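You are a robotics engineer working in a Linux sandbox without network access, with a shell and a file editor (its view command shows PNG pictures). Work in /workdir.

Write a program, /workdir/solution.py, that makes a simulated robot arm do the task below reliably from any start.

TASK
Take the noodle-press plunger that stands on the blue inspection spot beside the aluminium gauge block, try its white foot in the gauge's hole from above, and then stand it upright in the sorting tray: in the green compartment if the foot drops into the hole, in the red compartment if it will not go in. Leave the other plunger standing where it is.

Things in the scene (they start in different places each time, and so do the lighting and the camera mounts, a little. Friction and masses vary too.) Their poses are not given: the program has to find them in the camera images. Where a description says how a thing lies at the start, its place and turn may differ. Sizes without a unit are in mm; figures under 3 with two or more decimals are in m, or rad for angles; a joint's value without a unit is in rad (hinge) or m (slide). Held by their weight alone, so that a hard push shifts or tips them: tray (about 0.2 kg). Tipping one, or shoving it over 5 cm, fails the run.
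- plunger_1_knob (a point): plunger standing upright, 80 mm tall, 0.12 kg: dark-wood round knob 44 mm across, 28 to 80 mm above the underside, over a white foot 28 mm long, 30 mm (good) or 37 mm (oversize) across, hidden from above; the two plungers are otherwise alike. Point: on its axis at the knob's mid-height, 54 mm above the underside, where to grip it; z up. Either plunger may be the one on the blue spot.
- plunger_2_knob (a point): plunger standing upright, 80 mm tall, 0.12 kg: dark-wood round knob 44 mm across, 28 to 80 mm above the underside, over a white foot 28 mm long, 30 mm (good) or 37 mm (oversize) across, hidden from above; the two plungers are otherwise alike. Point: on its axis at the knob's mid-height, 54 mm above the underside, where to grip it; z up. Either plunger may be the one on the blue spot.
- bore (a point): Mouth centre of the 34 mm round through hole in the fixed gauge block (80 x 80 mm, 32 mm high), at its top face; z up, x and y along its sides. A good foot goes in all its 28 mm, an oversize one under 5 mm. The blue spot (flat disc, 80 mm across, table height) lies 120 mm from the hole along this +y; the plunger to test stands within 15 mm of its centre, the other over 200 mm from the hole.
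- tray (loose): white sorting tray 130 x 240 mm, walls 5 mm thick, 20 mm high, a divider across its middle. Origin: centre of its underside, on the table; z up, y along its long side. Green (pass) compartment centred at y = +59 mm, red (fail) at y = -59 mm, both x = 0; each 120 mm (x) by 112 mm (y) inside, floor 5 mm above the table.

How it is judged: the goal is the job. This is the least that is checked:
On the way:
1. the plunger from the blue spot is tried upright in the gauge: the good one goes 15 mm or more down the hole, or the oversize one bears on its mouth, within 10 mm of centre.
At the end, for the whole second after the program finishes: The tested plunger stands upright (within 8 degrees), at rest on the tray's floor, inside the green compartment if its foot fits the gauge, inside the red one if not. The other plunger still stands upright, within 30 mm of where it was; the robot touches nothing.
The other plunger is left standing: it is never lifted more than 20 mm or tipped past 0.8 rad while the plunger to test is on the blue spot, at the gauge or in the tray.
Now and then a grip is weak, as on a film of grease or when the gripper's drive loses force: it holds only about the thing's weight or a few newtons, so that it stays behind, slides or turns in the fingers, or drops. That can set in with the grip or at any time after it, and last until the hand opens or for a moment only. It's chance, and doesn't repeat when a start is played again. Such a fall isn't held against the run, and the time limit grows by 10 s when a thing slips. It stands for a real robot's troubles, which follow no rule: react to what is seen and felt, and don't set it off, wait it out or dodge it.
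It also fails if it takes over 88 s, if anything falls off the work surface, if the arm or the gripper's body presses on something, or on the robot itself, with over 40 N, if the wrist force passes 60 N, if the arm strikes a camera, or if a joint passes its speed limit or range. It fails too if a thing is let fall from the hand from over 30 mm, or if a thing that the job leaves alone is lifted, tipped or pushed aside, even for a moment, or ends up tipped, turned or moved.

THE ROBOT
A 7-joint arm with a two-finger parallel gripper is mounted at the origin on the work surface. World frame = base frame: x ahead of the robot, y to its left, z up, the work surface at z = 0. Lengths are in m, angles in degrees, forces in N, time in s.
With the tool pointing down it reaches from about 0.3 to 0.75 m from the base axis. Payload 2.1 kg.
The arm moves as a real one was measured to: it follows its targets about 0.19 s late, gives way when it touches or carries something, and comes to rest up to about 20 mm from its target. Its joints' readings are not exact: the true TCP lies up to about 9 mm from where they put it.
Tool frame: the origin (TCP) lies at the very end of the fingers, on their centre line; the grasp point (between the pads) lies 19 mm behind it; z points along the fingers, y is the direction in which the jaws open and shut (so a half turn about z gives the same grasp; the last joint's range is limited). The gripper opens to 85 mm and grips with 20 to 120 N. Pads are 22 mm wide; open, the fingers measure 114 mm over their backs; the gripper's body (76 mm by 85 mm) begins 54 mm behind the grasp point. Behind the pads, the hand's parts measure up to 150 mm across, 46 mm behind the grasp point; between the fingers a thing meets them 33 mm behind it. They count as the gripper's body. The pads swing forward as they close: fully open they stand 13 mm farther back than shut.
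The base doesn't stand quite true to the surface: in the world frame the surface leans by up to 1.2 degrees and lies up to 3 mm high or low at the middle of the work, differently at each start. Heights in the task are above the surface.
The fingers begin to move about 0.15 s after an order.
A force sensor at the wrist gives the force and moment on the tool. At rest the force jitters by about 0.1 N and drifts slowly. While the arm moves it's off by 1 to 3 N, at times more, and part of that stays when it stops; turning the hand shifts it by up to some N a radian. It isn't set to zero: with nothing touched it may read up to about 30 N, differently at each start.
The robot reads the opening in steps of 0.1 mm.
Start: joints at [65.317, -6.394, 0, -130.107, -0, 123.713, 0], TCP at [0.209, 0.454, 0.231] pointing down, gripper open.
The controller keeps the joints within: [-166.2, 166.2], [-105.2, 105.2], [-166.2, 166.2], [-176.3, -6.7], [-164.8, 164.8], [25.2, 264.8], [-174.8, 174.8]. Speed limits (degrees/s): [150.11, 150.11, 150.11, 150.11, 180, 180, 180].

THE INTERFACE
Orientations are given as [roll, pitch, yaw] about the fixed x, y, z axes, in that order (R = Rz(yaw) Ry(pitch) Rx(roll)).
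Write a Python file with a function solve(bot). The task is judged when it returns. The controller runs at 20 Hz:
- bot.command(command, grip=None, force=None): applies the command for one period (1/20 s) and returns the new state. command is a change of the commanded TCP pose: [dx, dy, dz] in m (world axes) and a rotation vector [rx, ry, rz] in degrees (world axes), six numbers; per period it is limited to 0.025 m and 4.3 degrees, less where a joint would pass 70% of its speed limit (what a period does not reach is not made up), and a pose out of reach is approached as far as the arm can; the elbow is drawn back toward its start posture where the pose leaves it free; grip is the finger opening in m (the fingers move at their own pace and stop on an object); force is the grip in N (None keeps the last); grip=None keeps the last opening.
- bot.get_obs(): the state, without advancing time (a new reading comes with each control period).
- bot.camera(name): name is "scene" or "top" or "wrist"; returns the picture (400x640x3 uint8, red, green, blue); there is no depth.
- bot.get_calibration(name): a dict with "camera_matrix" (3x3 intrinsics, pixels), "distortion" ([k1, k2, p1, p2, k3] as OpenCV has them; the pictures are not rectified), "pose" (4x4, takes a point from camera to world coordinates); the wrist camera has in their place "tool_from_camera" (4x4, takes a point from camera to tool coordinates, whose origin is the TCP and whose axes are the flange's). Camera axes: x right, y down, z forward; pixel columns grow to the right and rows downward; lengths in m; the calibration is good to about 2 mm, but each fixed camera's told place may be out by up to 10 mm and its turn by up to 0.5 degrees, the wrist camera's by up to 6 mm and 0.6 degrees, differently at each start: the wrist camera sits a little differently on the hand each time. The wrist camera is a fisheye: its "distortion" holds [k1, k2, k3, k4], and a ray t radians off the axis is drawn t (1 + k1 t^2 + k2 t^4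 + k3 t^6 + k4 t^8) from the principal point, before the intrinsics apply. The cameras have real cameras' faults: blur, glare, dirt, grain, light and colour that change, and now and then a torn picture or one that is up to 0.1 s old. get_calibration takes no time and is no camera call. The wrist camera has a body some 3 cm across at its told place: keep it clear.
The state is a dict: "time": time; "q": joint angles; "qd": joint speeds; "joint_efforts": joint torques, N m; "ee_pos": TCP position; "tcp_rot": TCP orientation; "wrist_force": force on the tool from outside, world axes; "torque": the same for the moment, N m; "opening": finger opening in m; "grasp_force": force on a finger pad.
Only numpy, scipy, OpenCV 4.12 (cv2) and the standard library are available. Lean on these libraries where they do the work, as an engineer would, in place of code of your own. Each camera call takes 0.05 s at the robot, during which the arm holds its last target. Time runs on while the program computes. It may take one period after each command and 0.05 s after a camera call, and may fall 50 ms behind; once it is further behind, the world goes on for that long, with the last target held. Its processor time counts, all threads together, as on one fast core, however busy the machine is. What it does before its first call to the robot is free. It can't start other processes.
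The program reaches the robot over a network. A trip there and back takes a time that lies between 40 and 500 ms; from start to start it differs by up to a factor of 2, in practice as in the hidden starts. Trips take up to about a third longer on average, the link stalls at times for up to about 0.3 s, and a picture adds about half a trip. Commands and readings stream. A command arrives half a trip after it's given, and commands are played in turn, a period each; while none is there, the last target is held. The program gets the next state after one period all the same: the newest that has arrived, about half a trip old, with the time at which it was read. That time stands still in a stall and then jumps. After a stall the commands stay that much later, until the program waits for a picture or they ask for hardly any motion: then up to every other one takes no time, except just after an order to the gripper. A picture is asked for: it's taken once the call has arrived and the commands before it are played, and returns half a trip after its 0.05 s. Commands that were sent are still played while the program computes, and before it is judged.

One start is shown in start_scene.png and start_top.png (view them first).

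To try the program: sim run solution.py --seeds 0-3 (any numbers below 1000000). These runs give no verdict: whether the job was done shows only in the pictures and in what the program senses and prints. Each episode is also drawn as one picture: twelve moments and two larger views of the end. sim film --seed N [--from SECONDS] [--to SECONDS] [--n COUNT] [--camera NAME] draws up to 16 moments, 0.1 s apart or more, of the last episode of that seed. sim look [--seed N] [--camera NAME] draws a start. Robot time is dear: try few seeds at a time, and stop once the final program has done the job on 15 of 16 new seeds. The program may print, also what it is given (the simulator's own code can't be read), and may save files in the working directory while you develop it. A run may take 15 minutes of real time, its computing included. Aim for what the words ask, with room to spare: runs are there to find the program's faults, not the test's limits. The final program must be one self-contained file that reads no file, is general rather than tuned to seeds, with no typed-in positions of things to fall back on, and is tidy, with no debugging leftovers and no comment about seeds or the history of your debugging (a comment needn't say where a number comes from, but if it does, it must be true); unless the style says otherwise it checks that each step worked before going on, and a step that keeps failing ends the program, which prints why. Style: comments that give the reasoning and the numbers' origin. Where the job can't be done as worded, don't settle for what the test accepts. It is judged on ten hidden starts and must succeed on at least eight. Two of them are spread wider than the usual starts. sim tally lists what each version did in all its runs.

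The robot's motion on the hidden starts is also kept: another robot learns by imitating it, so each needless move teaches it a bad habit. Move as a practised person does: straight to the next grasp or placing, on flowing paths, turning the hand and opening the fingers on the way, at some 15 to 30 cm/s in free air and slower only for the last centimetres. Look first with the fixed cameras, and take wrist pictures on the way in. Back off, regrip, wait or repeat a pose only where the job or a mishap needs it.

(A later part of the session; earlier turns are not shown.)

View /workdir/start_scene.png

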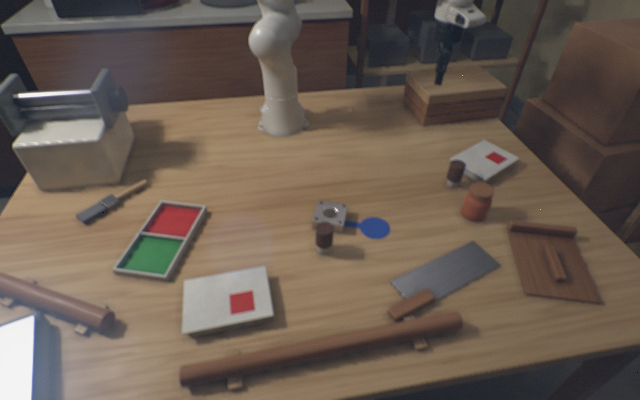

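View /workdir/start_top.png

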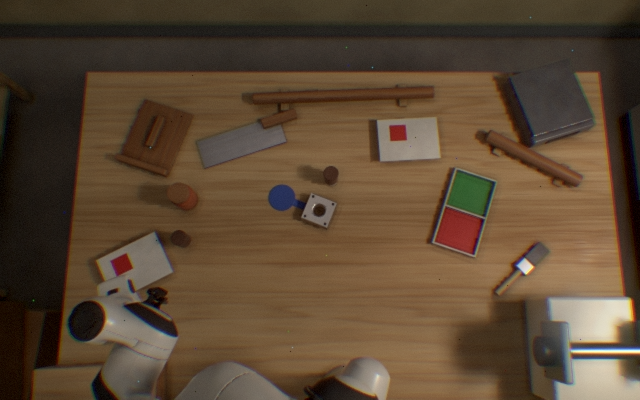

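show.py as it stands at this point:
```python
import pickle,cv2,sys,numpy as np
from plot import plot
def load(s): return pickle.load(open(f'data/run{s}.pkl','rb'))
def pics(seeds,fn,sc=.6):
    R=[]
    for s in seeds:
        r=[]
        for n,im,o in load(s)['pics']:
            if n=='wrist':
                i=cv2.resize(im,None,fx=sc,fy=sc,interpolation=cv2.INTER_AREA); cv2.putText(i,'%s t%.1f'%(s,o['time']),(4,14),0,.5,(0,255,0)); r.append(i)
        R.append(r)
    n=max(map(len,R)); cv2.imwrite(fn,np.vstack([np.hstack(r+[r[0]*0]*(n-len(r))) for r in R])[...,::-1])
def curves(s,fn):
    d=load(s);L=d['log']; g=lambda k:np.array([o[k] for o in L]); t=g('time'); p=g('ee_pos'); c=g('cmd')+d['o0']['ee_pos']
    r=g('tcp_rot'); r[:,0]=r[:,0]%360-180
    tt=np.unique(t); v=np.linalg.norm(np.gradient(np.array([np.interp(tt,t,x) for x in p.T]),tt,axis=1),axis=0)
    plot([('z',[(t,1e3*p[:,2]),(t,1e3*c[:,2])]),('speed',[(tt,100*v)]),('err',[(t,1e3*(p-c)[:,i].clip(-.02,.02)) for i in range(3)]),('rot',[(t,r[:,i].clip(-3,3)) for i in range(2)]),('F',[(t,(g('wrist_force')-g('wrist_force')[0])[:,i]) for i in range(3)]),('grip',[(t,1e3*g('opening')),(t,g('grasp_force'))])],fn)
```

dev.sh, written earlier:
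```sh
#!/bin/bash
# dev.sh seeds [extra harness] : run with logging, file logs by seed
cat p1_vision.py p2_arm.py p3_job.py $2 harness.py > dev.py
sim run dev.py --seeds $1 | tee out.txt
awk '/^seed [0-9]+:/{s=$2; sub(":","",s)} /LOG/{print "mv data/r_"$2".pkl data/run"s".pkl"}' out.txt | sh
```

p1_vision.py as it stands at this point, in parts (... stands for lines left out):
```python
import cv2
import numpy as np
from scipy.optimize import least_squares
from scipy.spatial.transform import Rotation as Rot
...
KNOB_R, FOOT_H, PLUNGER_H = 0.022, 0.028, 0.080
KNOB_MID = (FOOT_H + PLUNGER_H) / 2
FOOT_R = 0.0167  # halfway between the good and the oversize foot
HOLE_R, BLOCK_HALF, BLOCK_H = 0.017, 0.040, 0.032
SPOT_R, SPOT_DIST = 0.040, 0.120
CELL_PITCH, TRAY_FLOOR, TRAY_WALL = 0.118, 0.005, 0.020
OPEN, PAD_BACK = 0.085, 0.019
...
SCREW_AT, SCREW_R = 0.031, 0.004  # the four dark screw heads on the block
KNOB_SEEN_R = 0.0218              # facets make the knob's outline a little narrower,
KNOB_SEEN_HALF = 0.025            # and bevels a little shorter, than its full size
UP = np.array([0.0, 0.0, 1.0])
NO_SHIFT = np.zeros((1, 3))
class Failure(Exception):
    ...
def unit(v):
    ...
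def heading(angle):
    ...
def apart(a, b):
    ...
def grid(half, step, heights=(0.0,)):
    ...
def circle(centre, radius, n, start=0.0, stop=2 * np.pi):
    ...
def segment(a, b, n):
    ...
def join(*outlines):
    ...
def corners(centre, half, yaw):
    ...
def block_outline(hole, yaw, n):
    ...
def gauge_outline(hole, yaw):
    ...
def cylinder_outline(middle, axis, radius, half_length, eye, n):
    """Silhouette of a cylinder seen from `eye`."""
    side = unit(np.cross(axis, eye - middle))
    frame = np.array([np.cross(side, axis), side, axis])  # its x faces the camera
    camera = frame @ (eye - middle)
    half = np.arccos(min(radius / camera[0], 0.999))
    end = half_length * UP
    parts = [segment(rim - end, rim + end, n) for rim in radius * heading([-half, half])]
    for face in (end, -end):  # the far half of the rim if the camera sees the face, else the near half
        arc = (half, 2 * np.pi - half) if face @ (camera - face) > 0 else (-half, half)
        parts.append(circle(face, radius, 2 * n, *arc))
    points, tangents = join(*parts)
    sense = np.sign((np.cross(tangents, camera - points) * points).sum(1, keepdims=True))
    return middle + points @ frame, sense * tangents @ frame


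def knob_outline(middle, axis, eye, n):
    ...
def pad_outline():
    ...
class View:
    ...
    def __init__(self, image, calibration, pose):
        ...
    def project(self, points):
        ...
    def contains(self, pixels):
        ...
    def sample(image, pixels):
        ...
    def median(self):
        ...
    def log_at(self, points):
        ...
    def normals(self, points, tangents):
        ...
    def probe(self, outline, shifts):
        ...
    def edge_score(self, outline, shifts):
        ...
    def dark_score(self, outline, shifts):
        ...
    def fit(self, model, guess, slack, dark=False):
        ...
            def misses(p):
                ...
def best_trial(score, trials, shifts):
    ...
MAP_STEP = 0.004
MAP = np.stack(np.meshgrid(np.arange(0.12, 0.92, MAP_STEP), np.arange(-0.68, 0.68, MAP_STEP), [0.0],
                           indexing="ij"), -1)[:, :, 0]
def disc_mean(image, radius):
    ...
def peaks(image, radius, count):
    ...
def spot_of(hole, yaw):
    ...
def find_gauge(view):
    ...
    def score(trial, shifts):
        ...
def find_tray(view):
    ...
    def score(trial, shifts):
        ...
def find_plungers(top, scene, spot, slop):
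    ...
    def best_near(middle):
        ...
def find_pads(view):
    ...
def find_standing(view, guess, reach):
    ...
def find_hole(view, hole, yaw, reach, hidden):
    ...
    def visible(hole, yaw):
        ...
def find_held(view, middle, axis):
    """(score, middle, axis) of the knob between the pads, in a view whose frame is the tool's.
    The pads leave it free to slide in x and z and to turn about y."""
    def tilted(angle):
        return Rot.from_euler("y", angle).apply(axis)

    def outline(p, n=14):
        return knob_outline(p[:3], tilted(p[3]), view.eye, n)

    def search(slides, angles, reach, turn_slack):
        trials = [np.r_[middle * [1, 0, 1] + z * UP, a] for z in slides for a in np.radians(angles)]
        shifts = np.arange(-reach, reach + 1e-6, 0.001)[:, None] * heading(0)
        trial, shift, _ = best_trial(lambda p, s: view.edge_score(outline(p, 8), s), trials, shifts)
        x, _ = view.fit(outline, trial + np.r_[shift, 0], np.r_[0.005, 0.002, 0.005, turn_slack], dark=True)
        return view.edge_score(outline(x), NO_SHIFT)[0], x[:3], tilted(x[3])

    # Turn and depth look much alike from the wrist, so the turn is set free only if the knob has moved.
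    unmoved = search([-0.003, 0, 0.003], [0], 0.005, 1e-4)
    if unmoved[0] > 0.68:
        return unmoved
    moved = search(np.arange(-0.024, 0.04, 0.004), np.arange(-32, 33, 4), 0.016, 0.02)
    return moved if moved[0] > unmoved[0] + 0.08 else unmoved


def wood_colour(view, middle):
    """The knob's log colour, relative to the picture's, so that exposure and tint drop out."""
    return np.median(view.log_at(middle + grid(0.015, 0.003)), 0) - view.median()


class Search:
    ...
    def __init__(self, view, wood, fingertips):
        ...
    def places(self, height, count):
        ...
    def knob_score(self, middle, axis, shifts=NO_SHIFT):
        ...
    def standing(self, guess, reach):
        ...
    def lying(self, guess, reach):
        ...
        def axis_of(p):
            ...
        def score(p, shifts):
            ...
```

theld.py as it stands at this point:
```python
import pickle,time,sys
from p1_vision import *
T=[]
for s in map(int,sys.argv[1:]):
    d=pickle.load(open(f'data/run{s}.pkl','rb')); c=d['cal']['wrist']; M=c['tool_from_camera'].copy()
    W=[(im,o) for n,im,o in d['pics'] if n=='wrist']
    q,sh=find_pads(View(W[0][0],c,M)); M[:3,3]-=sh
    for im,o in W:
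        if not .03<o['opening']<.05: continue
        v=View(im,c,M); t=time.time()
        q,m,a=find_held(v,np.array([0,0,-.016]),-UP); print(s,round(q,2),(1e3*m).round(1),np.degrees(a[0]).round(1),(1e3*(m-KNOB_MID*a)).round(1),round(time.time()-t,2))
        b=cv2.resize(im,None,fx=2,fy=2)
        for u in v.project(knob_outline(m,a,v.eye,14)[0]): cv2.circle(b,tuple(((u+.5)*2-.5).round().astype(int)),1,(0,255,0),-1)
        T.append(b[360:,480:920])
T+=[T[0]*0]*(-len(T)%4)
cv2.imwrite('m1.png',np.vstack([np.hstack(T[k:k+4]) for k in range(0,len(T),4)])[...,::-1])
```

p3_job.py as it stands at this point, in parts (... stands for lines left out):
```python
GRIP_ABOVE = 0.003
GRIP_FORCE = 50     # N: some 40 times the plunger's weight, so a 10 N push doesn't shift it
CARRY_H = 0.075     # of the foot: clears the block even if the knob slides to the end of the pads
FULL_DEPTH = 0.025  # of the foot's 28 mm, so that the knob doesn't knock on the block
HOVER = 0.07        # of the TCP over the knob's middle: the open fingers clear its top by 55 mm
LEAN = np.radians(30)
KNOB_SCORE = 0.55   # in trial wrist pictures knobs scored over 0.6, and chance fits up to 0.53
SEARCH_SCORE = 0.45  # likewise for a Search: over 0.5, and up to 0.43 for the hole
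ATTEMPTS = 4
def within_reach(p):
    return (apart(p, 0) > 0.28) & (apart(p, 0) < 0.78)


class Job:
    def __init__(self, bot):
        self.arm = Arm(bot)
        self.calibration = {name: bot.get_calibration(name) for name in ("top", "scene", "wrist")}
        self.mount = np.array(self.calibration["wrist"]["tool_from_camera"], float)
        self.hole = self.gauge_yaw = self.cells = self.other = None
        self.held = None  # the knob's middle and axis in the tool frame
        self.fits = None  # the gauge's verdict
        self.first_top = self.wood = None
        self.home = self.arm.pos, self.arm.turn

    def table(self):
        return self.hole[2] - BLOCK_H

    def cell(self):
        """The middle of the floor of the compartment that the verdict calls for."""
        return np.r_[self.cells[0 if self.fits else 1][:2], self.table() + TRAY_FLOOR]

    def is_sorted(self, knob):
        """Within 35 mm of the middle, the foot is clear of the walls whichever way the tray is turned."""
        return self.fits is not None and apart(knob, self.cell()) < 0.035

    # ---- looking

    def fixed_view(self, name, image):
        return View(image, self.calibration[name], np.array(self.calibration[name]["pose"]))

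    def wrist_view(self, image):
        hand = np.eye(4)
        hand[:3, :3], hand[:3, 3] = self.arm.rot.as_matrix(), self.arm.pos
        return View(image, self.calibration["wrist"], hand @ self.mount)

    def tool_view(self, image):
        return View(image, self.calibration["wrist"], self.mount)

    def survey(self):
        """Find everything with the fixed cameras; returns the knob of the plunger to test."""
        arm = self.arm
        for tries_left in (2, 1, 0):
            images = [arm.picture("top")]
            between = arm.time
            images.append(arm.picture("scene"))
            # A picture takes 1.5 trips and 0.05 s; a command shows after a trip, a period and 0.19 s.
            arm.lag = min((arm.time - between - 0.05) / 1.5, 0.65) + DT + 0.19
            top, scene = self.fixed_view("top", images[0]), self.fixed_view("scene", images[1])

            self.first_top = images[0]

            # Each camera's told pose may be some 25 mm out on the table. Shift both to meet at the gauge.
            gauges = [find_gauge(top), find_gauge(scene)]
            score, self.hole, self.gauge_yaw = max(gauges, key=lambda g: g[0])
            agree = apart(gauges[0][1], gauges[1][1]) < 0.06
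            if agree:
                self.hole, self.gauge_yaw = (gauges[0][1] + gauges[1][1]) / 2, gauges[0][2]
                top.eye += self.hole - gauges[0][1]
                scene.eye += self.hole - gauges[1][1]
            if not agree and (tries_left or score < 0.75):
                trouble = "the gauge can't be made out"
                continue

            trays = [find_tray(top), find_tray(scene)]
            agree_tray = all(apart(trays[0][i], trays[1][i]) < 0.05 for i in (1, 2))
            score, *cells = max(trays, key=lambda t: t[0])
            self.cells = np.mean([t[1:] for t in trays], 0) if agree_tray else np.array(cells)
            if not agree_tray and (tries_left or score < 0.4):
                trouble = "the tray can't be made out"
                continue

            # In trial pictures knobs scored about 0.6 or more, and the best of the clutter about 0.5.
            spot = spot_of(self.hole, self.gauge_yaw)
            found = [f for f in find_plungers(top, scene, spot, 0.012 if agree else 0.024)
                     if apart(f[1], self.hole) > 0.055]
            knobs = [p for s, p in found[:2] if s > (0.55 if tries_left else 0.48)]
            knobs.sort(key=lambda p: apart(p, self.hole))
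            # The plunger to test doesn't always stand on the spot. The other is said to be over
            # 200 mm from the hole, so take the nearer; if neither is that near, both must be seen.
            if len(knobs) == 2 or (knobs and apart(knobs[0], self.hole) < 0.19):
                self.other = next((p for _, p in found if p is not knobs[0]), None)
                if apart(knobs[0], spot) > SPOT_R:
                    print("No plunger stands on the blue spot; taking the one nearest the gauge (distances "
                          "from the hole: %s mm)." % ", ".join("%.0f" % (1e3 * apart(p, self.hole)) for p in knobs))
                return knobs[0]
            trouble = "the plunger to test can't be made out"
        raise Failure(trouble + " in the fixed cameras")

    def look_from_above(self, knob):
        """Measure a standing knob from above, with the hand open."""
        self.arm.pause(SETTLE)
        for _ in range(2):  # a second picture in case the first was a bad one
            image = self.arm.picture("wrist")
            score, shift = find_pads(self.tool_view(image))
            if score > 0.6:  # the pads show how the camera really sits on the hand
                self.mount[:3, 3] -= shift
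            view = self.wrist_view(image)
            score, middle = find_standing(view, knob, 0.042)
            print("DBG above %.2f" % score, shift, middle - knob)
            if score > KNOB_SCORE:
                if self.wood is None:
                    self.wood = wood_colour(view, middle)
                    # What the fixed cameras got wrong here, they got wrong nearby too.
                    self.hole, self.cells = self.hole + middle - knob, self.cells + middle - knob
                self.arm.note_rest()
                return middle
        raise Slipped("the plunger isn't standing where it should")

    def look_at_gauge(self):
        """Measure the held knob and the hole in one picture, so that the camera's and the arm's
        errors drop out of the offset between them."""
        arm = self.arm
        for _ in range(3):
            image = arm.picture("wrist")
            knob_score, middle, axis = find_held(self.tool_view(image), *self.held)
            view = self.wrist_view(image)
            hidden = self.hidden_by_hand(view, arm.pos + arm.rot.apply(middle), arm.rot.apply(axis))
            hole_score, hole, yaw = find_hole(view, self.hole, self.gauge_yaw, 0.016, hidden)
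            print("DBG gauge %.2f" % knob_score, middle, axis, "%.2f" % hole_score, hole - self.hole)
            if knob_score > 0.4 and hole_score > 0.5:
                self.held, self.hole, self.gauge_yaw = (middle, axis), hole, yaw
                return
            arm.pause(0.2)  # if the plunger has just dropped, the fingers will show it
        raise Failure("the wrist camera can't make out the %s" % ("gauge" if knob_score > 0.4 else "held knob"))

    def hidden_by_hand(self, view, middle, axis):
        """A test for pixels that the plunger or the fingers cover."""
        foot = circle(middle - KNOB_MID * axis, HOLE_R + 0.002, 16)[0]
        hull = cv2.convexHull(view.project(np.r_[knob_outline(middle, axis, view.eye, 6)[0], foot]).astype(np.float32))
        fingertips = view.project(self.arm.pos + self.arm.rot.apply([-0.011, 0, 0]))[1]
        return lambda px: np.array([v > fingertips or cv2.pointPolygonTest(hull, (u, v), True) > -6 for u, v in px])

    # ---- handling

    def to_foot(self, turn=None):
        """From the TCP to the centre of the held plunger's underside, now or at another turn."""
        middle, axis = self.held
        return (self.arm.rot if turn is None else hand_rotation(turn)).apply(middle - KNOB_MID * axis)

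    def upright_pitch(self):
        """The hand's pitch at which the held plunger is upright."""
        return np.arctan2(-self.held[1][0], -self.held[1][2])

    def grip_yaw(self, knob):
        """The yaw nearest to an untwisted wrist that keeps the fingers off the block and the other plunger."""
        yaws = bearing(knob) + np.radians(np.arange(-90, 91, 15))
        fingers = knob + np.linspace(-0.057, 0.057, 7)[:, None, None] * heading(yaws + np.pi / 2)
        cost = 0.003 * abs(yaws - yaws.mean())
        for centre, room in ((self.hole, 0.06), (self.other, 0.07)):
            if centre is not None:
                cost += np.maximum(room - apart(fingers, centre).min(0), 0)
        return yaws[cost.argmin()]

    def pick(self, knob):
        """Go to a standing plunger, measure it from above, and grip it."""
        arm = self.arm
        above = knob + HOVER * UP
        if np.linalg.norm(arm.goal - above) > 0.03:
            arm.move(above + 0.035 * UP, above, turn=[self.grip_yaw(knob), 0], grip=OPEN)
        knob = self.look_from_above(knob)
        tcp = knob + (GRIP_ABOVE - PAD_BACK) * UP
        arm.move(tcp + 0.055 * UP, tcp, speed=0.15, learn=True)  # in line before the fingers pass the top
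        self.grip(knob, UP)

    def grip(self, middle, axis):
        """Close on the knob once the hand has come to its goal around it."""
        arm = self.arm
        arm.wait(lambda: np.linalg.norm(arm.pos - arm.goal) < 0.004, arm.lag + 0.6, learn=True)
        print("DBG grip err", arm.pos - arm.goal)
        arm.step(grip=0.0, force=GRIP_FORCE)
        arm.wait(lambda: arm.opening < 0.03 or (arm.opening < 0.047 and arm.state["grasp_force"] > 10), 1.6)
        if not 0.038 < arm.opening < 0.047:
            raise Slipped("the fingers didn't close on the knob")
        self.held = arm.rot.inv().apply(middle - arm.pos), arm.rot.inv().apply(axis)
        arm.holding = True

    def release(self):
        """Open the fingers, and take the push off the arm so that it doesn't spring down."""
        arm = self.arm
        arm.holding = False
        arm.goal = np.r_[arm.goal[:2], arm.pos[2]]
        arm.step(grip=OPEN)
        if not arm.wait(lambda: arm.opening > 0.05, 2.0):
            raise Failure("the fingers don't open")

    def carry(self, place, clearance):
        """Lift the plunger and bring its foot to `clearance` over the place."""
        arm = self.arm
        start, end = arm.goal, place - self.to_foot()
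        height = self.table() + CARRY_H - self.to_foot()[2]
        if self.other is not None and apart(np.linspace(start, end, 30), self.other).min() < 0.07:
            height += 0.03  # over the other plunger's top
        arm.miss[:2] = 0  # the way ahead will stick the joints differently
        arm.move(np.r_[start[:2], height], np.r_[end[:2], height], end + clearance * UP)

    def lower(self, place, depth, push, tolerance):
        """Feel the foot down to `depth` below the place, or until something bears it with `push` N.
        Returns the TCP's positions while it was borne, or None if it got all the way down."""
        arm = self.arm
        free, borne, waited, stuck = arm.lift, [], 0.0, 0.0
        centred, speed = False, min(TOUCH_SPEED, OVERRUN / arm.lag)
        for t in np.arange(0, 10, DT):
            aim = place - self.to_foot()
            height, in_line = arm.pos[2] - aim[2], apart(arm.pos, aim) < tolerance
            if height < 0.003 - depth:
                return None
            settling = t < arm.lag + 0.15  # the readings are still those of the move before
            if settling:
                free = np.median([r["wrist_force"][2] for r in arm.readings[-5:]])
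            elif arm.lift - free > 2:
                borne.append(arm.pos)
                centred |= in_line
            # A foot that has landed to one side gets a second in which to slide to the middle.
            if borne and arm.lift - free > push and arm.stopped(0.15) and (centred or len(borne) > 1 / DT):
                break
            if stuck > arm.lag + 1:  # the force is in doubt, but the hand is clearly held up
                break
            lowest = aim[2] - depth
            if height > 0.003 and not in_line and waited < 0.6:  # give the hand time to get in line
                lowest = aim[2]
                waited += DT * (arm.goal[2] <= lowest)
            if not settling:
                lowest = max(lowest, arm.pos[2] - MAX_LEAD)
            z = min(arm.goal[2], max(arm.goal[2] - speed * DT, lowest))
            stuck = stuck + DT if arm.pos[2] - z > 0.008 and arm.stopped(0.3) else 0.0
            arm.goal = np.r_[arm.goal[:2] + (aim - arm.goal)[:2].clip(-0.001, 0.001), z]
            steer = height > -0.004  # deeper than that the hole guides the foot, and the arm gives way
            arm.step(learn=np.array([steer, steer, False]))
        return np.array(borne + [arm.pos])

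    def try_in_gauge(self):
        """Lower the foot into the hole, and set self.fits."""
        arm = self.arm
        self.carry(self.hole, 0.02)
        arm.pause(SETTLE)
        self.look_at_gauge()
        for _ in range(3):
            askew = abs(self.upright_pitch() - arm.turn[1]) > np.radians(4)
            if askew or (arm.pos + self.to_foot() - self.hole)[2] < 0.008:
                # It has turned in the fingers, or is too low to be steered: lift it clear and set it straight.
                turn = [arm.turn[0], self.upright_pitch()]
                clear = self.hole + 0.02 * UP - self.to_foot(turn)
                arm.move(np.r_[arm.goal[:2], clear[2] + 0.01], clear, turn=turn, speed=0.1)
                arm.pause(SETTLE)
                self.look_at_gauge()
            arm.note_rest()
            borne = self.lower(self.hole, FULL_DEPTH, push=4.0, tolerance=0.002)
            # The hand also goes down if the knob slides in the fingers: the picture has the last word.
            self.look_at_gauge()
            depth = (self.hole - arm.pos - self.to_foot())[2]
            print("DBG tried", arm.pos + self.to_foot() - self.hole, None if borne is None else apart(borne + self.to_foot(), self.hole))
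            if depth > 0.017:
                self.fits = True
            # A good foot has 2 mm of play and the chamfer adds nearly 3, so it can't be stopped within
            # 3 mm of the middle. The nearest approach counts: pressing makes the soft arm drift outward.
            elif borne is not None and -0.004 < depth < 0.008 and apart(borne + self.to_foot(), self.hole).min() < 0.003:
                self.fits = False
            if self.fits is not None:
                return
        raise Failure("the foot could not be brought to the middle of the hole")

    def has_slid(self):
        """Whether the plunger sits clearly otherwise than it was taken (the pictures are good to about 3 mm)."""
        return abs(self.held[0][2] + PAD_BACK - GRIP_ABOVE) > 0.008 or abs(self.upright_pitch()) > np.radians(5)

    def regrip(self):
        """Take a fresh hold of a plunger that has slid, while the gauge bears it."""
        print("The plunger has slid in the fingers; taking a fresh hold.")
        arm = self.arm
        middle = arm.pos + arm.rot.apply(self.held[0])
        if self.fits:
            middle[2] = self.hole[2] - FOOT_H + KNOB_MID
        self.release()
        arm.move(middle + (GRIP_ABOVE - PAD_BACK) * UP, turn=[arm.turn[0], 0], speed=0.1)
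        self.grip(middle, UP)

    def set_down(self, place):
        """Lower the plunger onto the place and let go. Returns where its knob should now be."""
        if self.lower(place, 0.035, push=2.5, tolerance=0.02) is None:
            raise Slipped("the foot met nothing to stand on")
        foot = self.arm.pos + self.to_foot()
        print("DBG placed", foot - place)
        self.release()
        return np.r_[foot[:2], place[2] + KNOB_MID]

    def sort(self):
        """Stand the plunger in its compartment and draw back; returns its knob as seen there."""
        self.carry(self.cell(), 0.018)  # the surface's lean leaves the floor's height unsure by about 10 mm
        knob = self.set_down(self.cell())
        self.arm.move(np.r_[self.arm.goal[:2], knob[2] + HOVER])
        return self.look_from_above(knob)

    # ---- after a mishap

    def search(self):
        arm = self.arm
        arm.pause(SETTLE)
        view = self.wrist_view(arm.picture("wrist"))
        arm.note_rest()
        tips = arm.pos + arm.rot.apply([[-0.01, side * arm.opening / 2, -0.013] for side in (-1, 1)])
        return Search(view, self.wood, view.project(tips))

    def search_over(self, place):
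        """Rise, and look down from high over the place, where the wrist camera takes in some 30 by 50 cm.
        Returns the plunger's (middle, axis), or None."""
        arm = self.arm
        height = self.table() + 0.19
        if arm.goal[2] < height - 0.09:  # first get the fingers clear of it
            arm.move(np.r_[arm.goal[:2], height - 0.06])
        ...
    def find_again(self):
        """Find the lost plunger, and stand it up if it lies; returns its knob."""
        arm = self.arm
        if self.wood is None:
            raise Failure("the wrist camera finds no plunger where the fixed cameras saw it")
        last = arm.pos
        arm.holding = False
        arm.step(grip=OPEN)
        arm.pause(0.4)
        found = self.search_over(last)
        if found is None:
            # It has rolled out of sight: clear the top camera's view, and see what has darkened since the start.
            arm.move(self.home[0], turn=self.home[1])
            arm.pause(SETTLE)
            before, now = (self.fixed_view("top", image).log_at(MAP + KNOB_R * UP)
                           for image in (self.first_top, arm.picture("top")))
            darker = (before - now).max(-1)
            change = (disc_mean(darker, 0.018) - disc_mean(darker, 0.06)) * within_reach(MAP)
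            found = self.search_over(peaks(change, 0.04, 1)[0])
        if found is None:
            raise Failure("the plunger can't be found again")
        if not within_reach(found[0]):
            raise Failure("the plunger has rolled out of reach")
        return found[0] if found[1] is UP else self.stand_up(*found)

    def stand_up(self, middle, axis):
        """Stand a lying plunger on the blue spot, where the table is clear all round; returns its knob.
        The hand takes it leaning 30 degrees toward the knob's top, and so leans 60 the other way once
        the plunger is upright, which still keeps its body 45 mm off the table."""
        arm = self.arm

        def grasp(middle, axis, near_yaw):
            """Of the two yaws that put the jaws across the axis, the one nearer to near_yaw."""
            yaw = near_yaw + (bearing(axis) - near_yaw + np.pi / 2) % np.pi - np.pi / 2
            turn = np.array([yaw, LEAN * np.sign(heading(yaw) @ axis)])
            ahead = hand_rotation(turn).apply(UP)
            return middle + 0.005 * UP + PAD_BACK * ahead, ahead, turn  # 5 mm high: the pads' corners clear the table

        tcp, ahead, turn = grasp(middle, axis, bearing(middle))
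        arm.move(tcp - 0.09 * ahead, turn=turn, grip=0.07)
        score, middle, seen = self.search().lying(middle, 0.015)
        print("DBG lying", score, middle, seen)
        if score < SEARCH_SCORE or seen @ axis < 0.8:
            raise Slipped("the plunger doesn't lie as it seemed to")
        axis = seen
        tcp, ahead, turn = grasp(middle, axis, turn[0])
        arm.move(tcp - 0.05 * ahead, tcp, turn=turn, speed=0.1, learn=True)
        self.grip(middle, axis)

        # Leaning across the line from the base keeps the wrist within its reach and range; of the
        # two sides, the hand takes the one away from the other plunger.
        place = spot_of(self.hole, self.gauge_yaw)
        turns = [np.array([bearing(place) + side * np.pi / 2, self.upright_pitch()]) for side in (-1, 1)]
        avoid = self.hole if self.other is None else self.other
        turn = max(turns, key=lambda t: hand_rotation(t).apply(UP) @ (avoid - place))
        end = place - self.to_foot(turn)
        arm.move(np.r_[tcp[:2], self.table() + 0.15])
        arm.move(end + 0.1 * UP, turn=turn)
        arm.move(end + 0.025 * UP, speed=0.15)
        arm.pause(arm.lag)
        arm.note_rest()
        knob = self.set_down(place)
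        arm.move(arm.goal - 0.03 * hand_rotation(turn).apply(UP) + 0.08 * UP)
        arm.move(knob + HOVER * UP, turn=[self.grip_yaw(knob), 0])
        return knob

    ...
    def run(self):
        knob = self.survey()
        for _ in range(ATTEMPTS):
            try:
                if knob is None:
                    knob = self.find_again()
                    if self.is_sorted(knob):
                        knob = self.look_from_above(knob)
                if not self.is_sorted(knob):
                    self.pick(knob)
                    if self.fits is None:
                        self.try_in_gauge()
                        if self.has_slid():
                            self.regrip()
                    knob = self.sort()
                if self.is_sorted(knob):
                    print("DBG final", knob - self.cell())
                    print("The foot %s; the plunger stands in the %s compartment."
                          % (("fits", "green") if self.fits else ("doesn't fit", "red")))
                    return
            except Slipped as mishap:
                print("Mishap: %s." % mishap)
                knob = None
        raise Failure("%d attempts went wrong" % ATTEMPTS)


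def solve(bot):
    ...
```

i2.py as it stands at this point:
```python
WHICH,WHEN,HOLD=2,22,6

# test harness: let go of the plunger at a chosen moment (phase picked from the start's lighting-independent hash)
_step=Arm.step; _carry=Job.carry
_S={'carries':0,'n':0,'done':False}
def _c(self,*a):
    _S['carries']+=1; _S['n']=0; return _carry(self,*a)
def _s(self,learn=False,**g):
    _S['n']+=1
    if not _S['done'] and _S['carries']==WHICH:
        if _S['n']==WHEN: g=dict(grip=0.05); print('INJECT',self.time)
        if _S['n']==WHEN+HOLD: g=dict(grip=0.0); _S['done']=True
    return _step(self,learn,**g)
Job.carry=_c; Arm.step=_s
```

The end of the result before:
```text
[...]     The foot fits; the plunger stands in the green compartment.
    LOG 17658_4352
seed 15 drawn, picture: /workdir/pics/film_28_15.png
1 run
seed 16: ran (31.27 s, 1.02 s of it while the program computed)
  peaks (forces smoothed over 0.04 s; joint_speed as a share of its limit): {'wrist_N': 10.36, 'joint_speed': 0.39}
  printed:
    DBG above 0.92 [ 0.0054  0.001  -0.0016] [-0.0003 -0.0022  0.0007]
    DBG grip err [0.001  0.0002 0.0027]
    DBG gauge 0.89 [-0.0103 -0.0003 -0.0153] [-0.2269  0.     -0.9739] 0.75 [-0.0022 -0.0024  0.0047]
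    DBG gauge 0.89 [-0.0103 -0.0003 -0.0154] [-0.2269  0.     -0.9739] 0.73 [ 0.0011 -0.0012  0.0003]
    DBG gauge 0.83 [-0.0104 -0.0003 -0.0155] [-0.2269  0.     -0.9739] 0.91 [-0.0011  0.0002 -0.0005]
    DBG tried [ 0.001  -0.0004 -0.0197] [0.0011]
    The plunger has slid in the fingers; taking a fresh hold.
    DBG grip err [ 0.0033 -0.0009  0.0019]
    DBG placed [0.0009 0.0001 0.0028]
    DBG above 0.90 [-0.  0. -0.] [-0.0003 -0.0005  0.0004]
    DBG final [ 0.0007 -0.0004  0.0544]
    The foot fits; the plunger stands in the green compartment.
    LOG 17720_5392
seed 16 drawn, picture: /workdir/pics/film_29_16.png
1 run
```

```bash
cd /workdir; python3 -c "
from show import *
curves(13,'m2.png')
R=[]
for s,ks in ((14,(1,2,3)),(15,(1,3,4)),(16,(1,3,4)),(13,(4,5,7))):
    W=[im for n,im,o in load(s)['pics'] if n=='wrist']
    R.append(np.hstack([W[k] for k in ks]))
cv2.imwrite('m1.png',cv2.resize(np.vstack(R)[...,::-1],None,fx=.8,fy=.8))
d=load(15);L=d['log']
for o in L[::3]:
    if 4<o['time']<9: print('%.2f'%o['time'],(1e3*o['ee_pos']).round(1),(1e3*(o['cmd']+d['o0']['ee_pos'])).round(1),o['opening'])
"; sim film --seed 13 --from 19 --to 34 --n 16
```

View /workdir/m1.png

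View /workdir/m2.png

```text
4.16 [596.4 114.2 166.7] [648.4  79.5 149.8] 0.085028
4.28 [613.4  99.2 163.3] [649.   79.  136.1] 0.085028
4.46 [632.   83.6 159.8] [649.   79.  125.6] 0.085028
4.59 [641.6  76.7 155.9] [649.  79. 124.] 0.085028
4.70 [644.4  74.  149.1] [649.  79. 124.] 0.085028
5.62 [643.4  78.  121.9] [650.6  79.8 124.8] 0.085028
5.75 [643.3  78.2 121.9] [655.9  76.7 116.7] 0.085028
5.92 [643.3  78.3 121.8] [657.4  72.1 103.3] 0.085028
6.06 [643.9  78.8 122.3] [658.4  68.8  84.2] 0.085028
6.19 [645.4  79.2 122.2] [658.2  68.   66.2] 0.085028
6.36 [647.9  75.4 114. ] [658.1  68.1  49.3] 0.085028
6.43 [649.   72.9 107.2] [658.2  68.2  39. ] 0.085028
6.57 [650.7  69.2  91.1] [658.4  68.2  38.9] 0.085028
6.57 [650.7  69.2  91.1] [658.4  68.2  46.9] 0.085028
6.93 [651.2  68.   45.6] [658.4  68.2  56.1] 0.085028
7.12 [650.4  68.   37.3] [658.4  68.2  58.2] 0.085028
7.23 [650.7  68.2  37.3] [659.5  67.9  58.2] 0.085028
7.38 [652.2  68.2  38.3] [659.7  67.8  58.1] 0.085028
7.57 [657.3  68.   42.7] [658.6  67.7  58.1] 0.085028
7.70 [660.4  68.2  47.7] [655.7  67.7  58.1] 0.085028
7.86 [661.8  68.5  51.1] [653.2  67.5  60.5] 0.085028
8.00 [661.9  68.3  51.2] [651.9  67.3  61.8] 0.085028
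8.16 [661.8  68.1  51. ] [651.4  67.2  62.5] 0.085028
8.30 [661.7  68.2  50.9] [651.   67.2  63. ] 0.085028
8.46 [661.7  68.5  51. ] [651.   67.2  63. ] 0.085028
8.62 [662.3  68.6  52.7] [651.   67.2  63. ] 0.085028
8.76 [662.3  68.5  54.3] [651.   67.2  63. ] 0.085028
8.91 [661.7  68.4  55.3] [651.   67.2  63. ] 0.085028
picture: /workdir/pics/part_1_13.png
```

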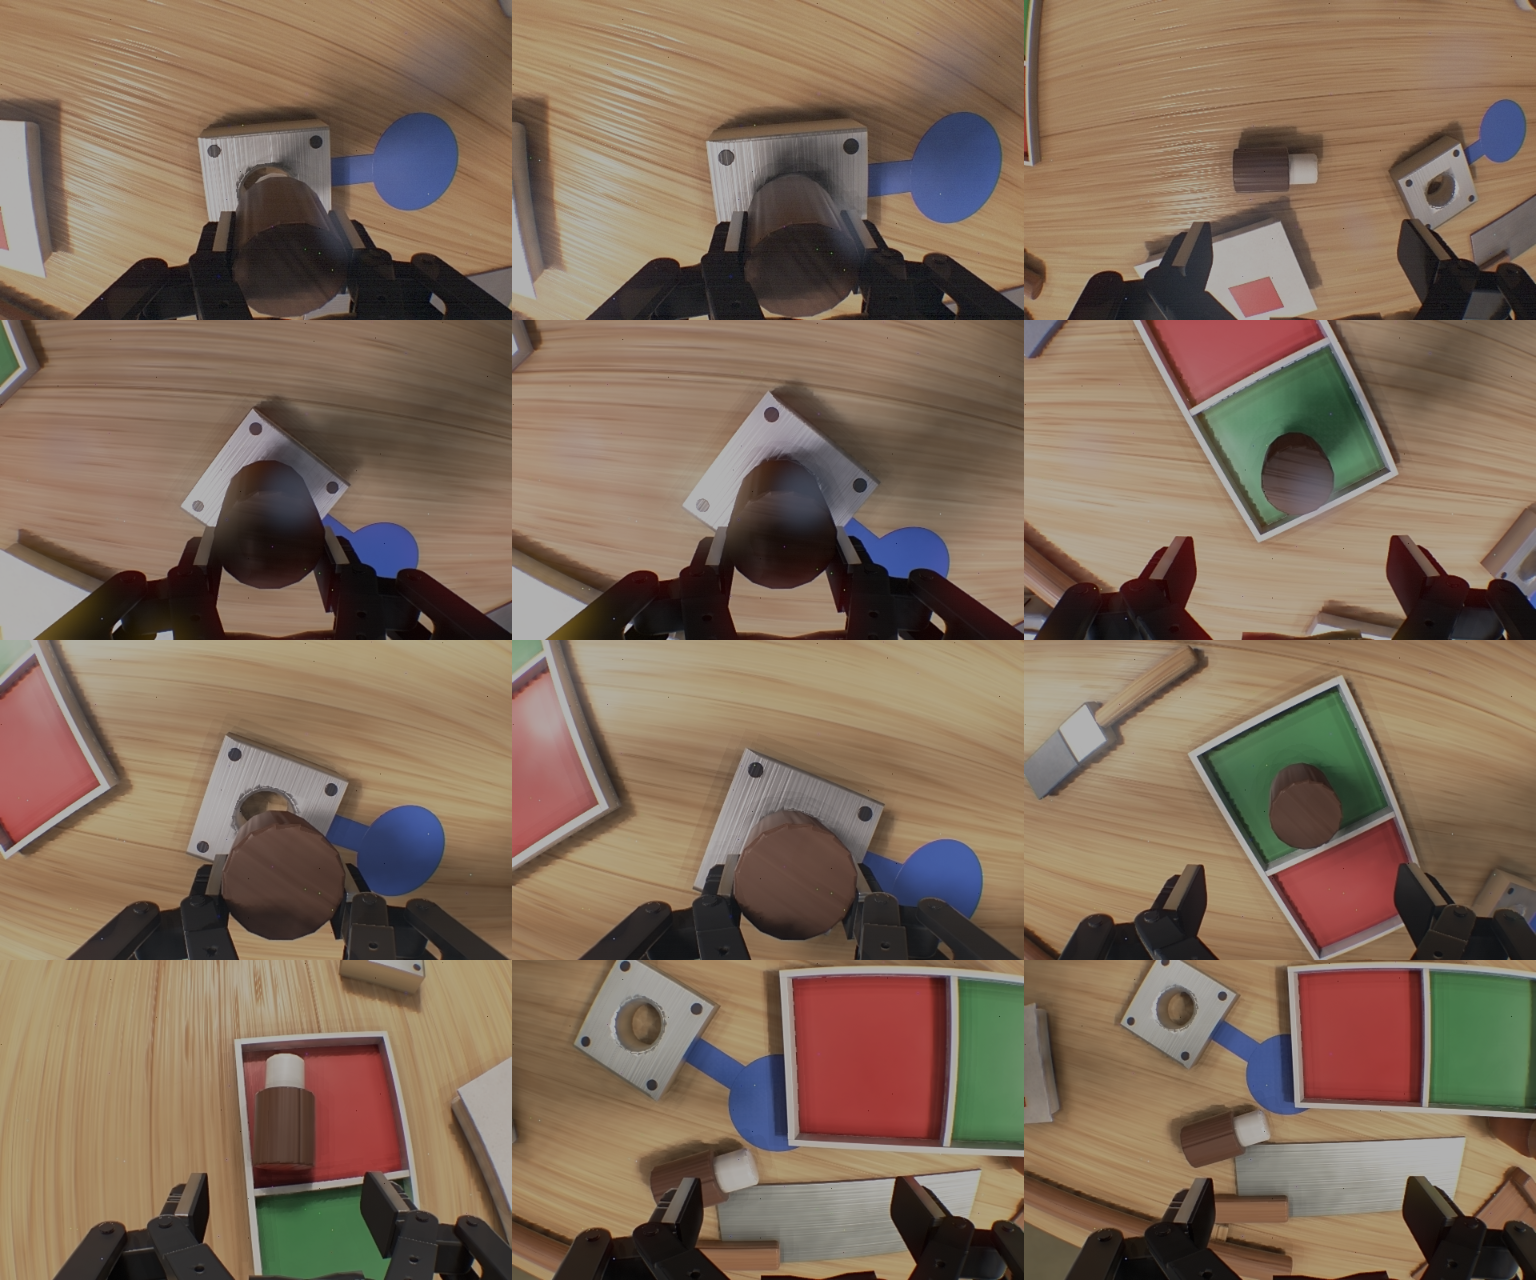

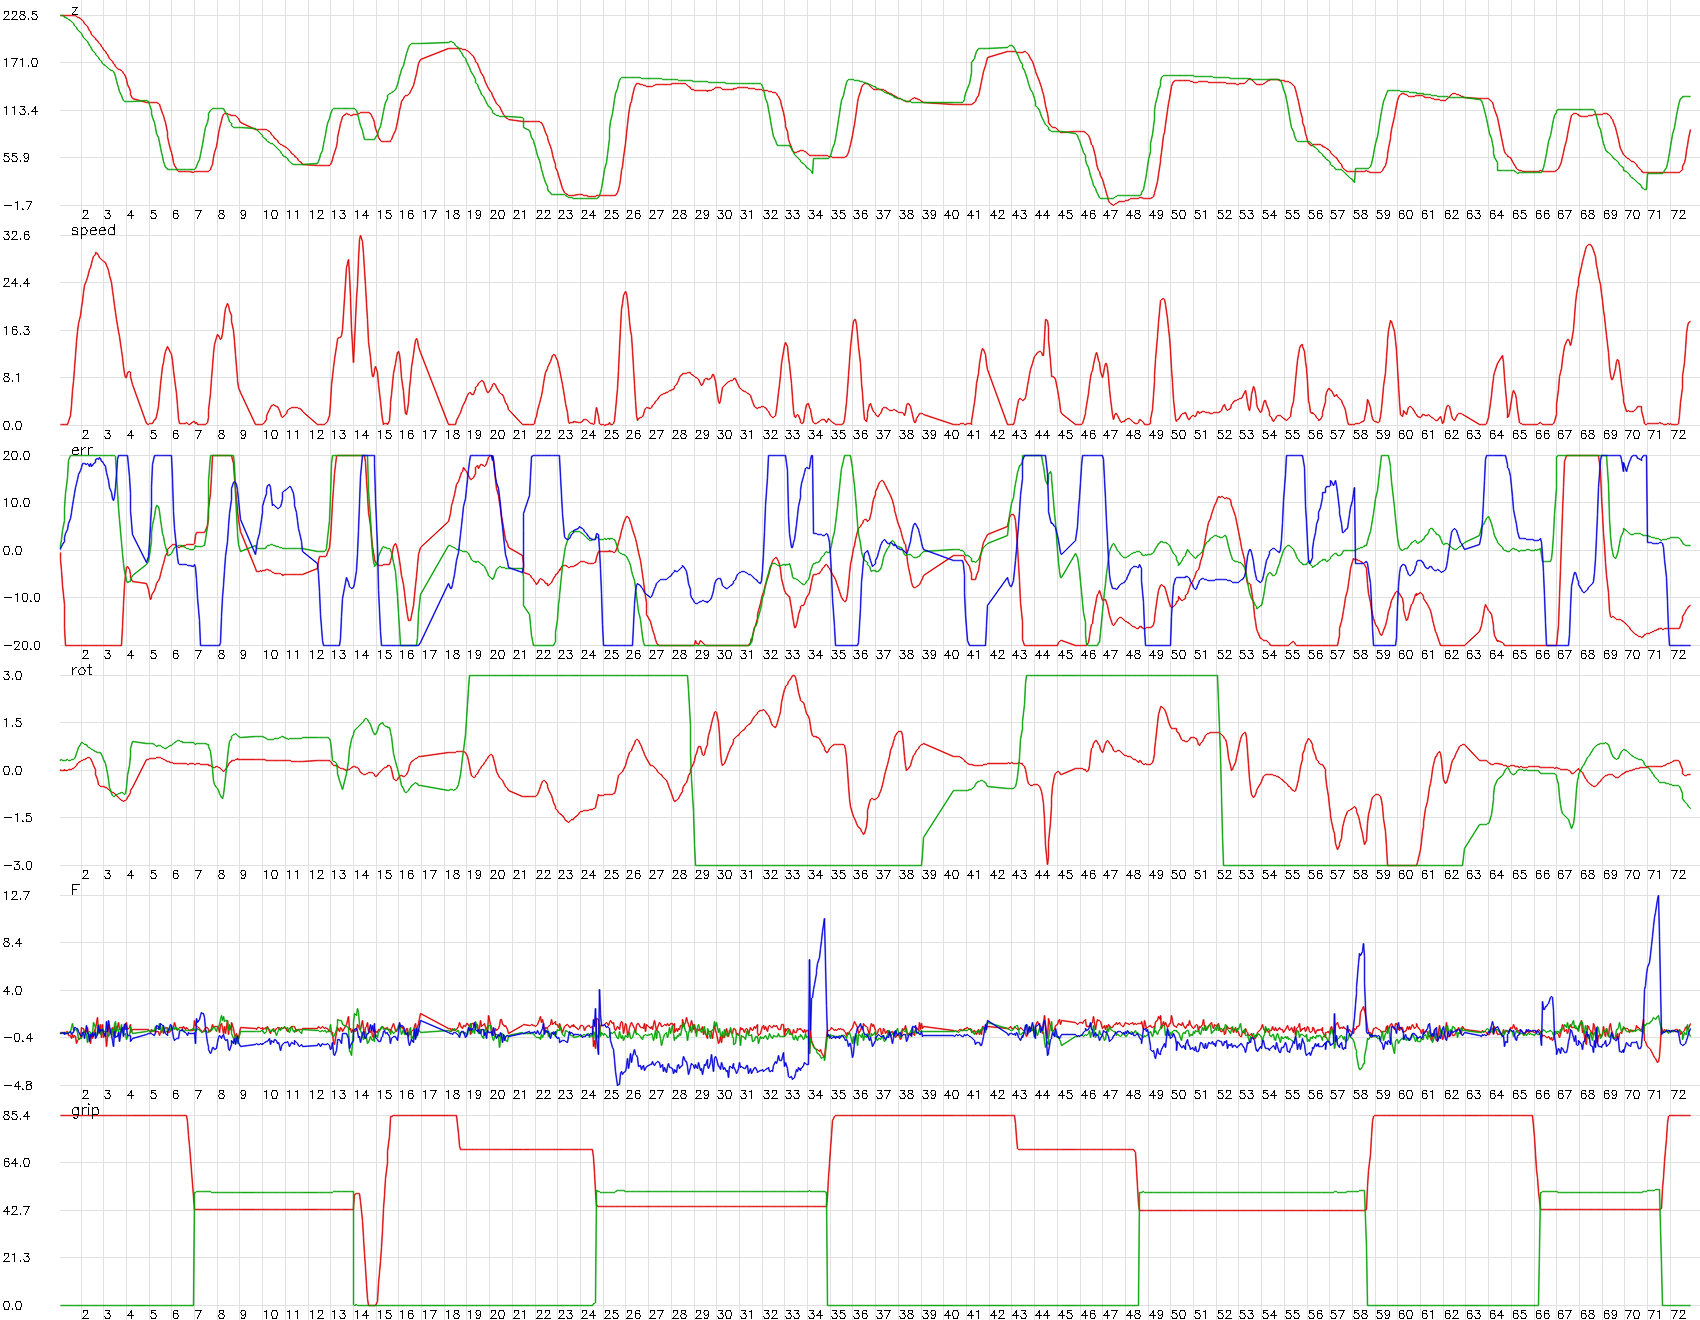

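```bash
cd /workdir; python3 - <<'E'
def rep(a,b):
    global s
    assert a in s,a
    s=s.replace(a,b)
def between(a,b,new):
    global s
    i=s.index(a);j=s.index(b,i); s=s[:i]+new+s[j:]
s=open('p1_vision.py').read()
rep("return moved if moved[0] > unmoved[0] + 0.08 else unmoved","return moved if moved[0] > max(unmoved[0] + 0.1, 0.55) else unmoved")
rep("def wood_colour(",'''def floor_tint(view, middle):
    """Log of green over red of the floor beside a standing knob, on the camera's side of it."""
    facing = np.arctan2(*(view.eye - middle)[1::-1])
    c = view.log_at(circle(middle - KNOB_MID * UP, 0.032, 24, facing - 1.5, facing + 1.5)[0])
    return np.median(c[:, 1] - c[:, 0])


def wood_colour(''')
open('p1_vision.py','w').write(s)
E
cat > ttint.py <<'E'
import pickle,sys
from p1_vision import *
for s in range(0,17):
    d=pickle.load(open(f'data/run{s}.pkl','rb')); c=d['cal']['wrist']; M=c['tool_from_camera'].copy()
    W=[(im,o) for n,im,o in d['pics'] if n=='wrist']
    q,sh=find_pads(View(W[0][0],c,M)); M[:3,3]-=sh; r=[]
    for im,o in (W[0],W[-1]):
        T=np.eye(4);R=Rot.from_euler('xyz',o['tcp_rot'],degrees=True);T[:3,:3]=R.as_matrix();T[:3,3]=o['ee_pos']
        v=View(im,c,T@M); q,m=find_standing(v,o['ee_pos']-.07*UP,.042); md=v.median(); r+=[q,floor_tint(v,m),md[1]-md[0]]
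    print(s,np.round(r,2))
E
python3 ttint.py
```

```text
0 [ 0.96 -0.03 -0.03  0.81 -0.5  -0.01]
1 [ 0.92  0.11 -0.26  0.79  0.43 -0.23]
2 [ 0.87 -0.19 -0.2   0.82 -0.6  -0.19]
3 [ 0.87 -0.2  -0.22  0.8  -0.77 -0.21]
4 [ 0.91  0.23 -0.19  0.88  0.45 -0.2 ]
5 [ 0.95 -0.21 -0.21  0.86 -0.86 -0.21]
6 [ 0.74 -0.15 -0.15  0.7  -0.61 -0.17]
7 [ 0.91  0.18 -0.14  0.92  0.54 -0.16]
8 [ 0.9  -0.24 -0.21  0.89 -0.82 -0.19]
9 [ 0.83 -0.24 -0.21  0.82 -0.65 -0.19]
10 [ 0.9   0.22 -0.17  0.86  0.4  -0.24]
11 [ 0.91  0.22 -0.16  0.86  0.48 -0.14]
12 [ 0.85  0.19 -0.2   0.79  0.51 -0.21]
13 [ 0.9   0.2  -0.12  0.82 -0.22 -0.19]
14 [ 0.83  0.16 -0.23  0.82  0.38 -0.21]
15 [ 0.91  0.2  -0.16  0.92  0.39 -0.19]
16 [ 0.92  0.13 -0.2   0.9   0.41 -0.21]
```

```bash
cd /workdir; python3 - <<'E'
def rep(a,b):
    global s
    assert a in s,a
    s=s.replace(a,b)
def between(a,b,new):
    global s
    i=s.index(a);j=s.index(b,i); s=s[:i]+new+s[j:]
s=open('p1_vision.py').read()
rep('''"""Log of green over red of the floor beside a standing knob, on the camera's side of it."""''','''"""How much greener (+) or redder (-) than the picture as a whole the floor is beside a standing
    knob, on the camera's side of it. In trial pictures: green over 0.5, red under -0.4, table about 0."""''')
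rep("facing + 1.5)[0])\n","facing + 1.5)[0]) - view.median()\n")
open('p1_vision.py','w').write(s)
s=open('p3_job.py').read()
rep('''"""Measure a standing knob from above, with the hand open."""''','''"""Measure a standing knob from above, with the hand open; returns its middle and the view."""''')
rep("                return middle\n","                return middle, view\n")
rep("        knob = self.look_from_above(knob)\n        tcp","        knob, _ = self.look_from_above(knob)\n        tcp")
rep("if knob_score > 0.4 and hole_score > 0.5:","if knob_score > 0.25 and hole_score > 0.45:  # the knob is often in the hand's shadow")
rep("if knob_score > 0.4 else","if knob_score > 0.25 else")
rep("arm.lag + 0.6, learn=True)","arm.lag + 1.2, learn=True)")
rep("            if depth > 0.017:\n","            if depth > (0.013 if borne is None else 0.018):  # an oversize foot goes in under 5 mm\n")
rep("    def release(self):","    def release(self, opening=OPEN):")
rep('''        arm.step(grip=OPEN)
        if not arm.wait''','''        arm.step(grip=opening)
        if not arm.wait''')
rep('''            knobs = [p for s, p in found[:2] if s > (0.55 if tries_left else 0.48)]
''','''            knobs = [p for s, p in found if s > 0.4 and apart(p, spot) < 0.025][:1]  # no clutter is there
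            knobs = knobs or [p for s, p in found[:2] if s > (0.55 if tries_left else 0.48)]
''')
rep('''        arm.move(tcp - 0.05 * ahead, tcp, turn=turn, speed=0.1, learn=True)
        self.grip(middle, axis)
''','''        arm.move(tcp - 0.05 * ahead, tcp, turn=turn, speed=0.1, learn=True)
        self.grip(middle, axis)
        # In the tray it may lie against a wall. The knob alone reads 42.9 mm (measured); more means that
        # a finger is outside the wall and would take the tray along, so work upward until it is over it.
        while apart(middle, self.cells).min() < 0.08 and arm.opening > 0.0436:
            self.release(0.07)
            tcp = tcp + 0.006 * UP
            if tcp[2] > middle[2] + 0.012:
                raise Failure("the plunger lies too close to the tray's wall to be gripped")
            arm.move(tcp, learn=True)
            self.grip(middle, axis)
''')
between("    def sort(self):","    # ---- after a mishap",'''    def sort(self):
        """Stand the plunger in its compartment and draw back; returns where its knob should be."""
        self.carry(self.cell(), 0.018)  # the surface's lean leaves the floor's height unsure by about 10 mm
        knob = self.set_down(self.cell())
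        self.arm.move(np.r_[self.arm.goal[:2], knob[2] + HOVER])
        return knob

    def confirm(self, knob):
        """Check that the plunger stands in its compartment, on a floor of the right colour."""
        knob, view = self.look_from_above(knob)
        print("DBG final", knob - self.cell(), floor_tint(view, knob))
        if not self.is_sorted(knob):
            raise Slipped("the plunger stands too far from the compartment's middle")
        colour, sign = ("green", 1) if self.fits else ("red", -1)
        if sign * floor_tint(view, knob) < 0.2:
            raise Failure("the floor under the plunger doesn't look %s; the tray may have been moved" % colour)
        print("The foot %s; the plunger stands in the %s compartment." % ("fits" if self.fits else "doesn't fit", colour))

''')
between("                    if self.is_sorted(knob):\n                        knob = self.look","                if not self.is_sorted","")
between("                if self.is_sorted(knob):\n                    print(\"DBG final\"","            except Slipped","                return self.confirm(knob)\n")
open('p3_job.py','w').write(s)
E
(echo "WHICH,WHEN,HOLD=2,22,6"; cat inj.py) > i2.py; ./dev.sh 13 i2.py; (echo "WHICH,WHEN,HOLD=2,1,14"; cat inj.py) > i2.py; ./dev.sh 8 i2.py
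```

```text
seed 13: ran (59.2 s, 1.74 s of it while the program computed)
  peaks (forces smoothed over 0.04 s; joint_speed as a share of its limit): {'wrist_N': 10.63, 'joint_speed': 0.7}
  printed:
    DBG above 0.91 [ 0.0023 -0.0031 -0.0011] [-0.0033 -0.0117  0.0016]
    DBG grip err [ 0.0031  0.0015 -0.    ]
    DBG gauge 0.81 [-0.0055 -0.0003 -0.0174] [-0.014  -0.0032 -0.9999] 0.73 [0.0001 0.0011 0.0004]
    DBG gauge 0.77 [-0.0071 -0.0001 -0.0193] [-0.058  -0.0032 -0.9983] 0.73 [-0.0001  0.0005 -0.    ]
    DBG tried [-0.0002 -0.0008 -0.0229] None
    INJECT 13.5083
    Mishap: the plunger has left the fingers.
    DBG loose (0.8370087888812832, array([ 0.4752, -0.1009,  0.0257]), array([-0.095 , -0.9955, -0.0008]))
    DBG loose (0.4916001394837354, array([ 0.474, -0.108,  0.065]), array([0., 0., 1.]))
    DBG loose (0.1784801637293321, array([ 0.634, -0.102,  0.065]), array([0., 0., 1.]))
    DBG lying 0.8215609900821148 [ 0.477  -0.0961  0.0189] [-0.0934 -0.9956  0.0002]
    DBG grip err [0.0005 0.0015 0.0035]
    DBG grip err [ 0.0019 -0.0008 -0.0034]
    DBG grip err [ 0.0016 -0.001  -0.0033]
    DBG grip err [-0.0002 -0.0006 -0.0037]
    DBG placed [ 0.0006  0.0012 -0.008 ]
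    DBG above 0.92 [-0.0003  0.      0.0001] [ 0.0099 -0.0066 -0.0017]
    DBG grip err [-0.0037 -0.0006 -0.0002]
    DBG placed [-0.0017  0.002  -0.0031]
    DBG above 0.88 [ 0. -0. -0.] [ 0.0017 -0.0023 -0.0018]
    DBG final [ 0.0001 -0.0003  0.0522] 0.6753919
    The foot fits; the plunger stands in the green compartment.
    LOG 17917_7275
seed 13 drawn, picture: /workdir/pics/film_30_13.png
1 run
seed 8: ran (53.93 s, 2.04 s of it while the program computed)
  peaks (forces smoothed over 0.04 s; joint_speed as a share of its limit): {'wrist_N': 16.17, 'joint_speed': 0.71}
  printed:
    No plunger stands on the blue spot; taking the one nearest the gauge (distances from the hole: 92, 255 mm).
    DBG above 0.91 [0.0037 0.0021 0.0004] [-0.0082  0.0001 -0.001 ]
    DBG grip err [-0.0005 -0.      0.0035]
    DBG gauge 0.73 [ 0.0001 -0.0001 -0.0183] [-0.0174  0.0093 -0.9998] 0.98 [0.0015 0.0004 0.0041]
    DBG gauge 0.64 [-0.0027 -0.0002 -0.0225] [-0.0174  0.0093 -0.9998] 0.87 [-0.0015 -0.     -0.001 ]
    DBG tried [ 0.0013  0.0007 -0.0004] [0.0014 0.0009 0.0006 0.0006 0.0007 0.0007 0.0007 0.0007 0.0015 0.0015 0.0015 0.0015]
    INJECT 11.9667
    Mishap: the plunger has left the fingers.
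    DBG loose (0.40137592726171667, array([ 0.592 , -0.054 ,  0.0651]), array([0., 0., 1.]))
    DBG loose (0.3751645716668058, array([ 0.6141, -0.0647,  0.0211]), array([-0.7684,  0.6399,  0.0004]))
    DBG loose (0.34489662944198884, array([0.5077, 0.0455, 0.0208]), array([-0.8788, -0.4773,  0.    ]))
    DBG loose (0.8647844938127066, array([ 0.6131, -0.0644,  0.0199]), array([-0.7761,  0.6288,  0.0483]))
    DBG loose (0.40834280341460016, array([ 0.604 , -0.064 ,  0.0531]), array([0., 0., 1.]))
    DBG loose (0.31661386275859194, array([0.5676, 0.0798, 0.0615]), array([0.905 , 0.3063, 0.2951]))
    DBG lying 0.5822611905467963 [ 0.6119 -0.0589  0.0212] [-0.7796  0.6263  0.0012]
    DBG grip err [-0.003   0.0005  0.0025]
    DBG placed [ 0.0001  0.0007 -0.0045]
    DBG above 0.93 [-0.      0.     -0.0001] [ 0.0078  0.0005 -0.0044]
    DBG grip err [-0.0016 -0.0019  0.003 ]
    DBG placed [ 0.0029  0.0015 -0.0024]
    DBG above 0.91 [-0. -0.  0.] [-0.0004 -0.0032 -0.0005]
    DBG final [ 0.0025 -0.0017  0.0535] -0.63800025
    The foot doesn't fit; the plunger stands in the red compartment.
    LOG 18015_8281
seed 8 drawn, picture: /workdir/pics/film_31_8.png
1 run
```

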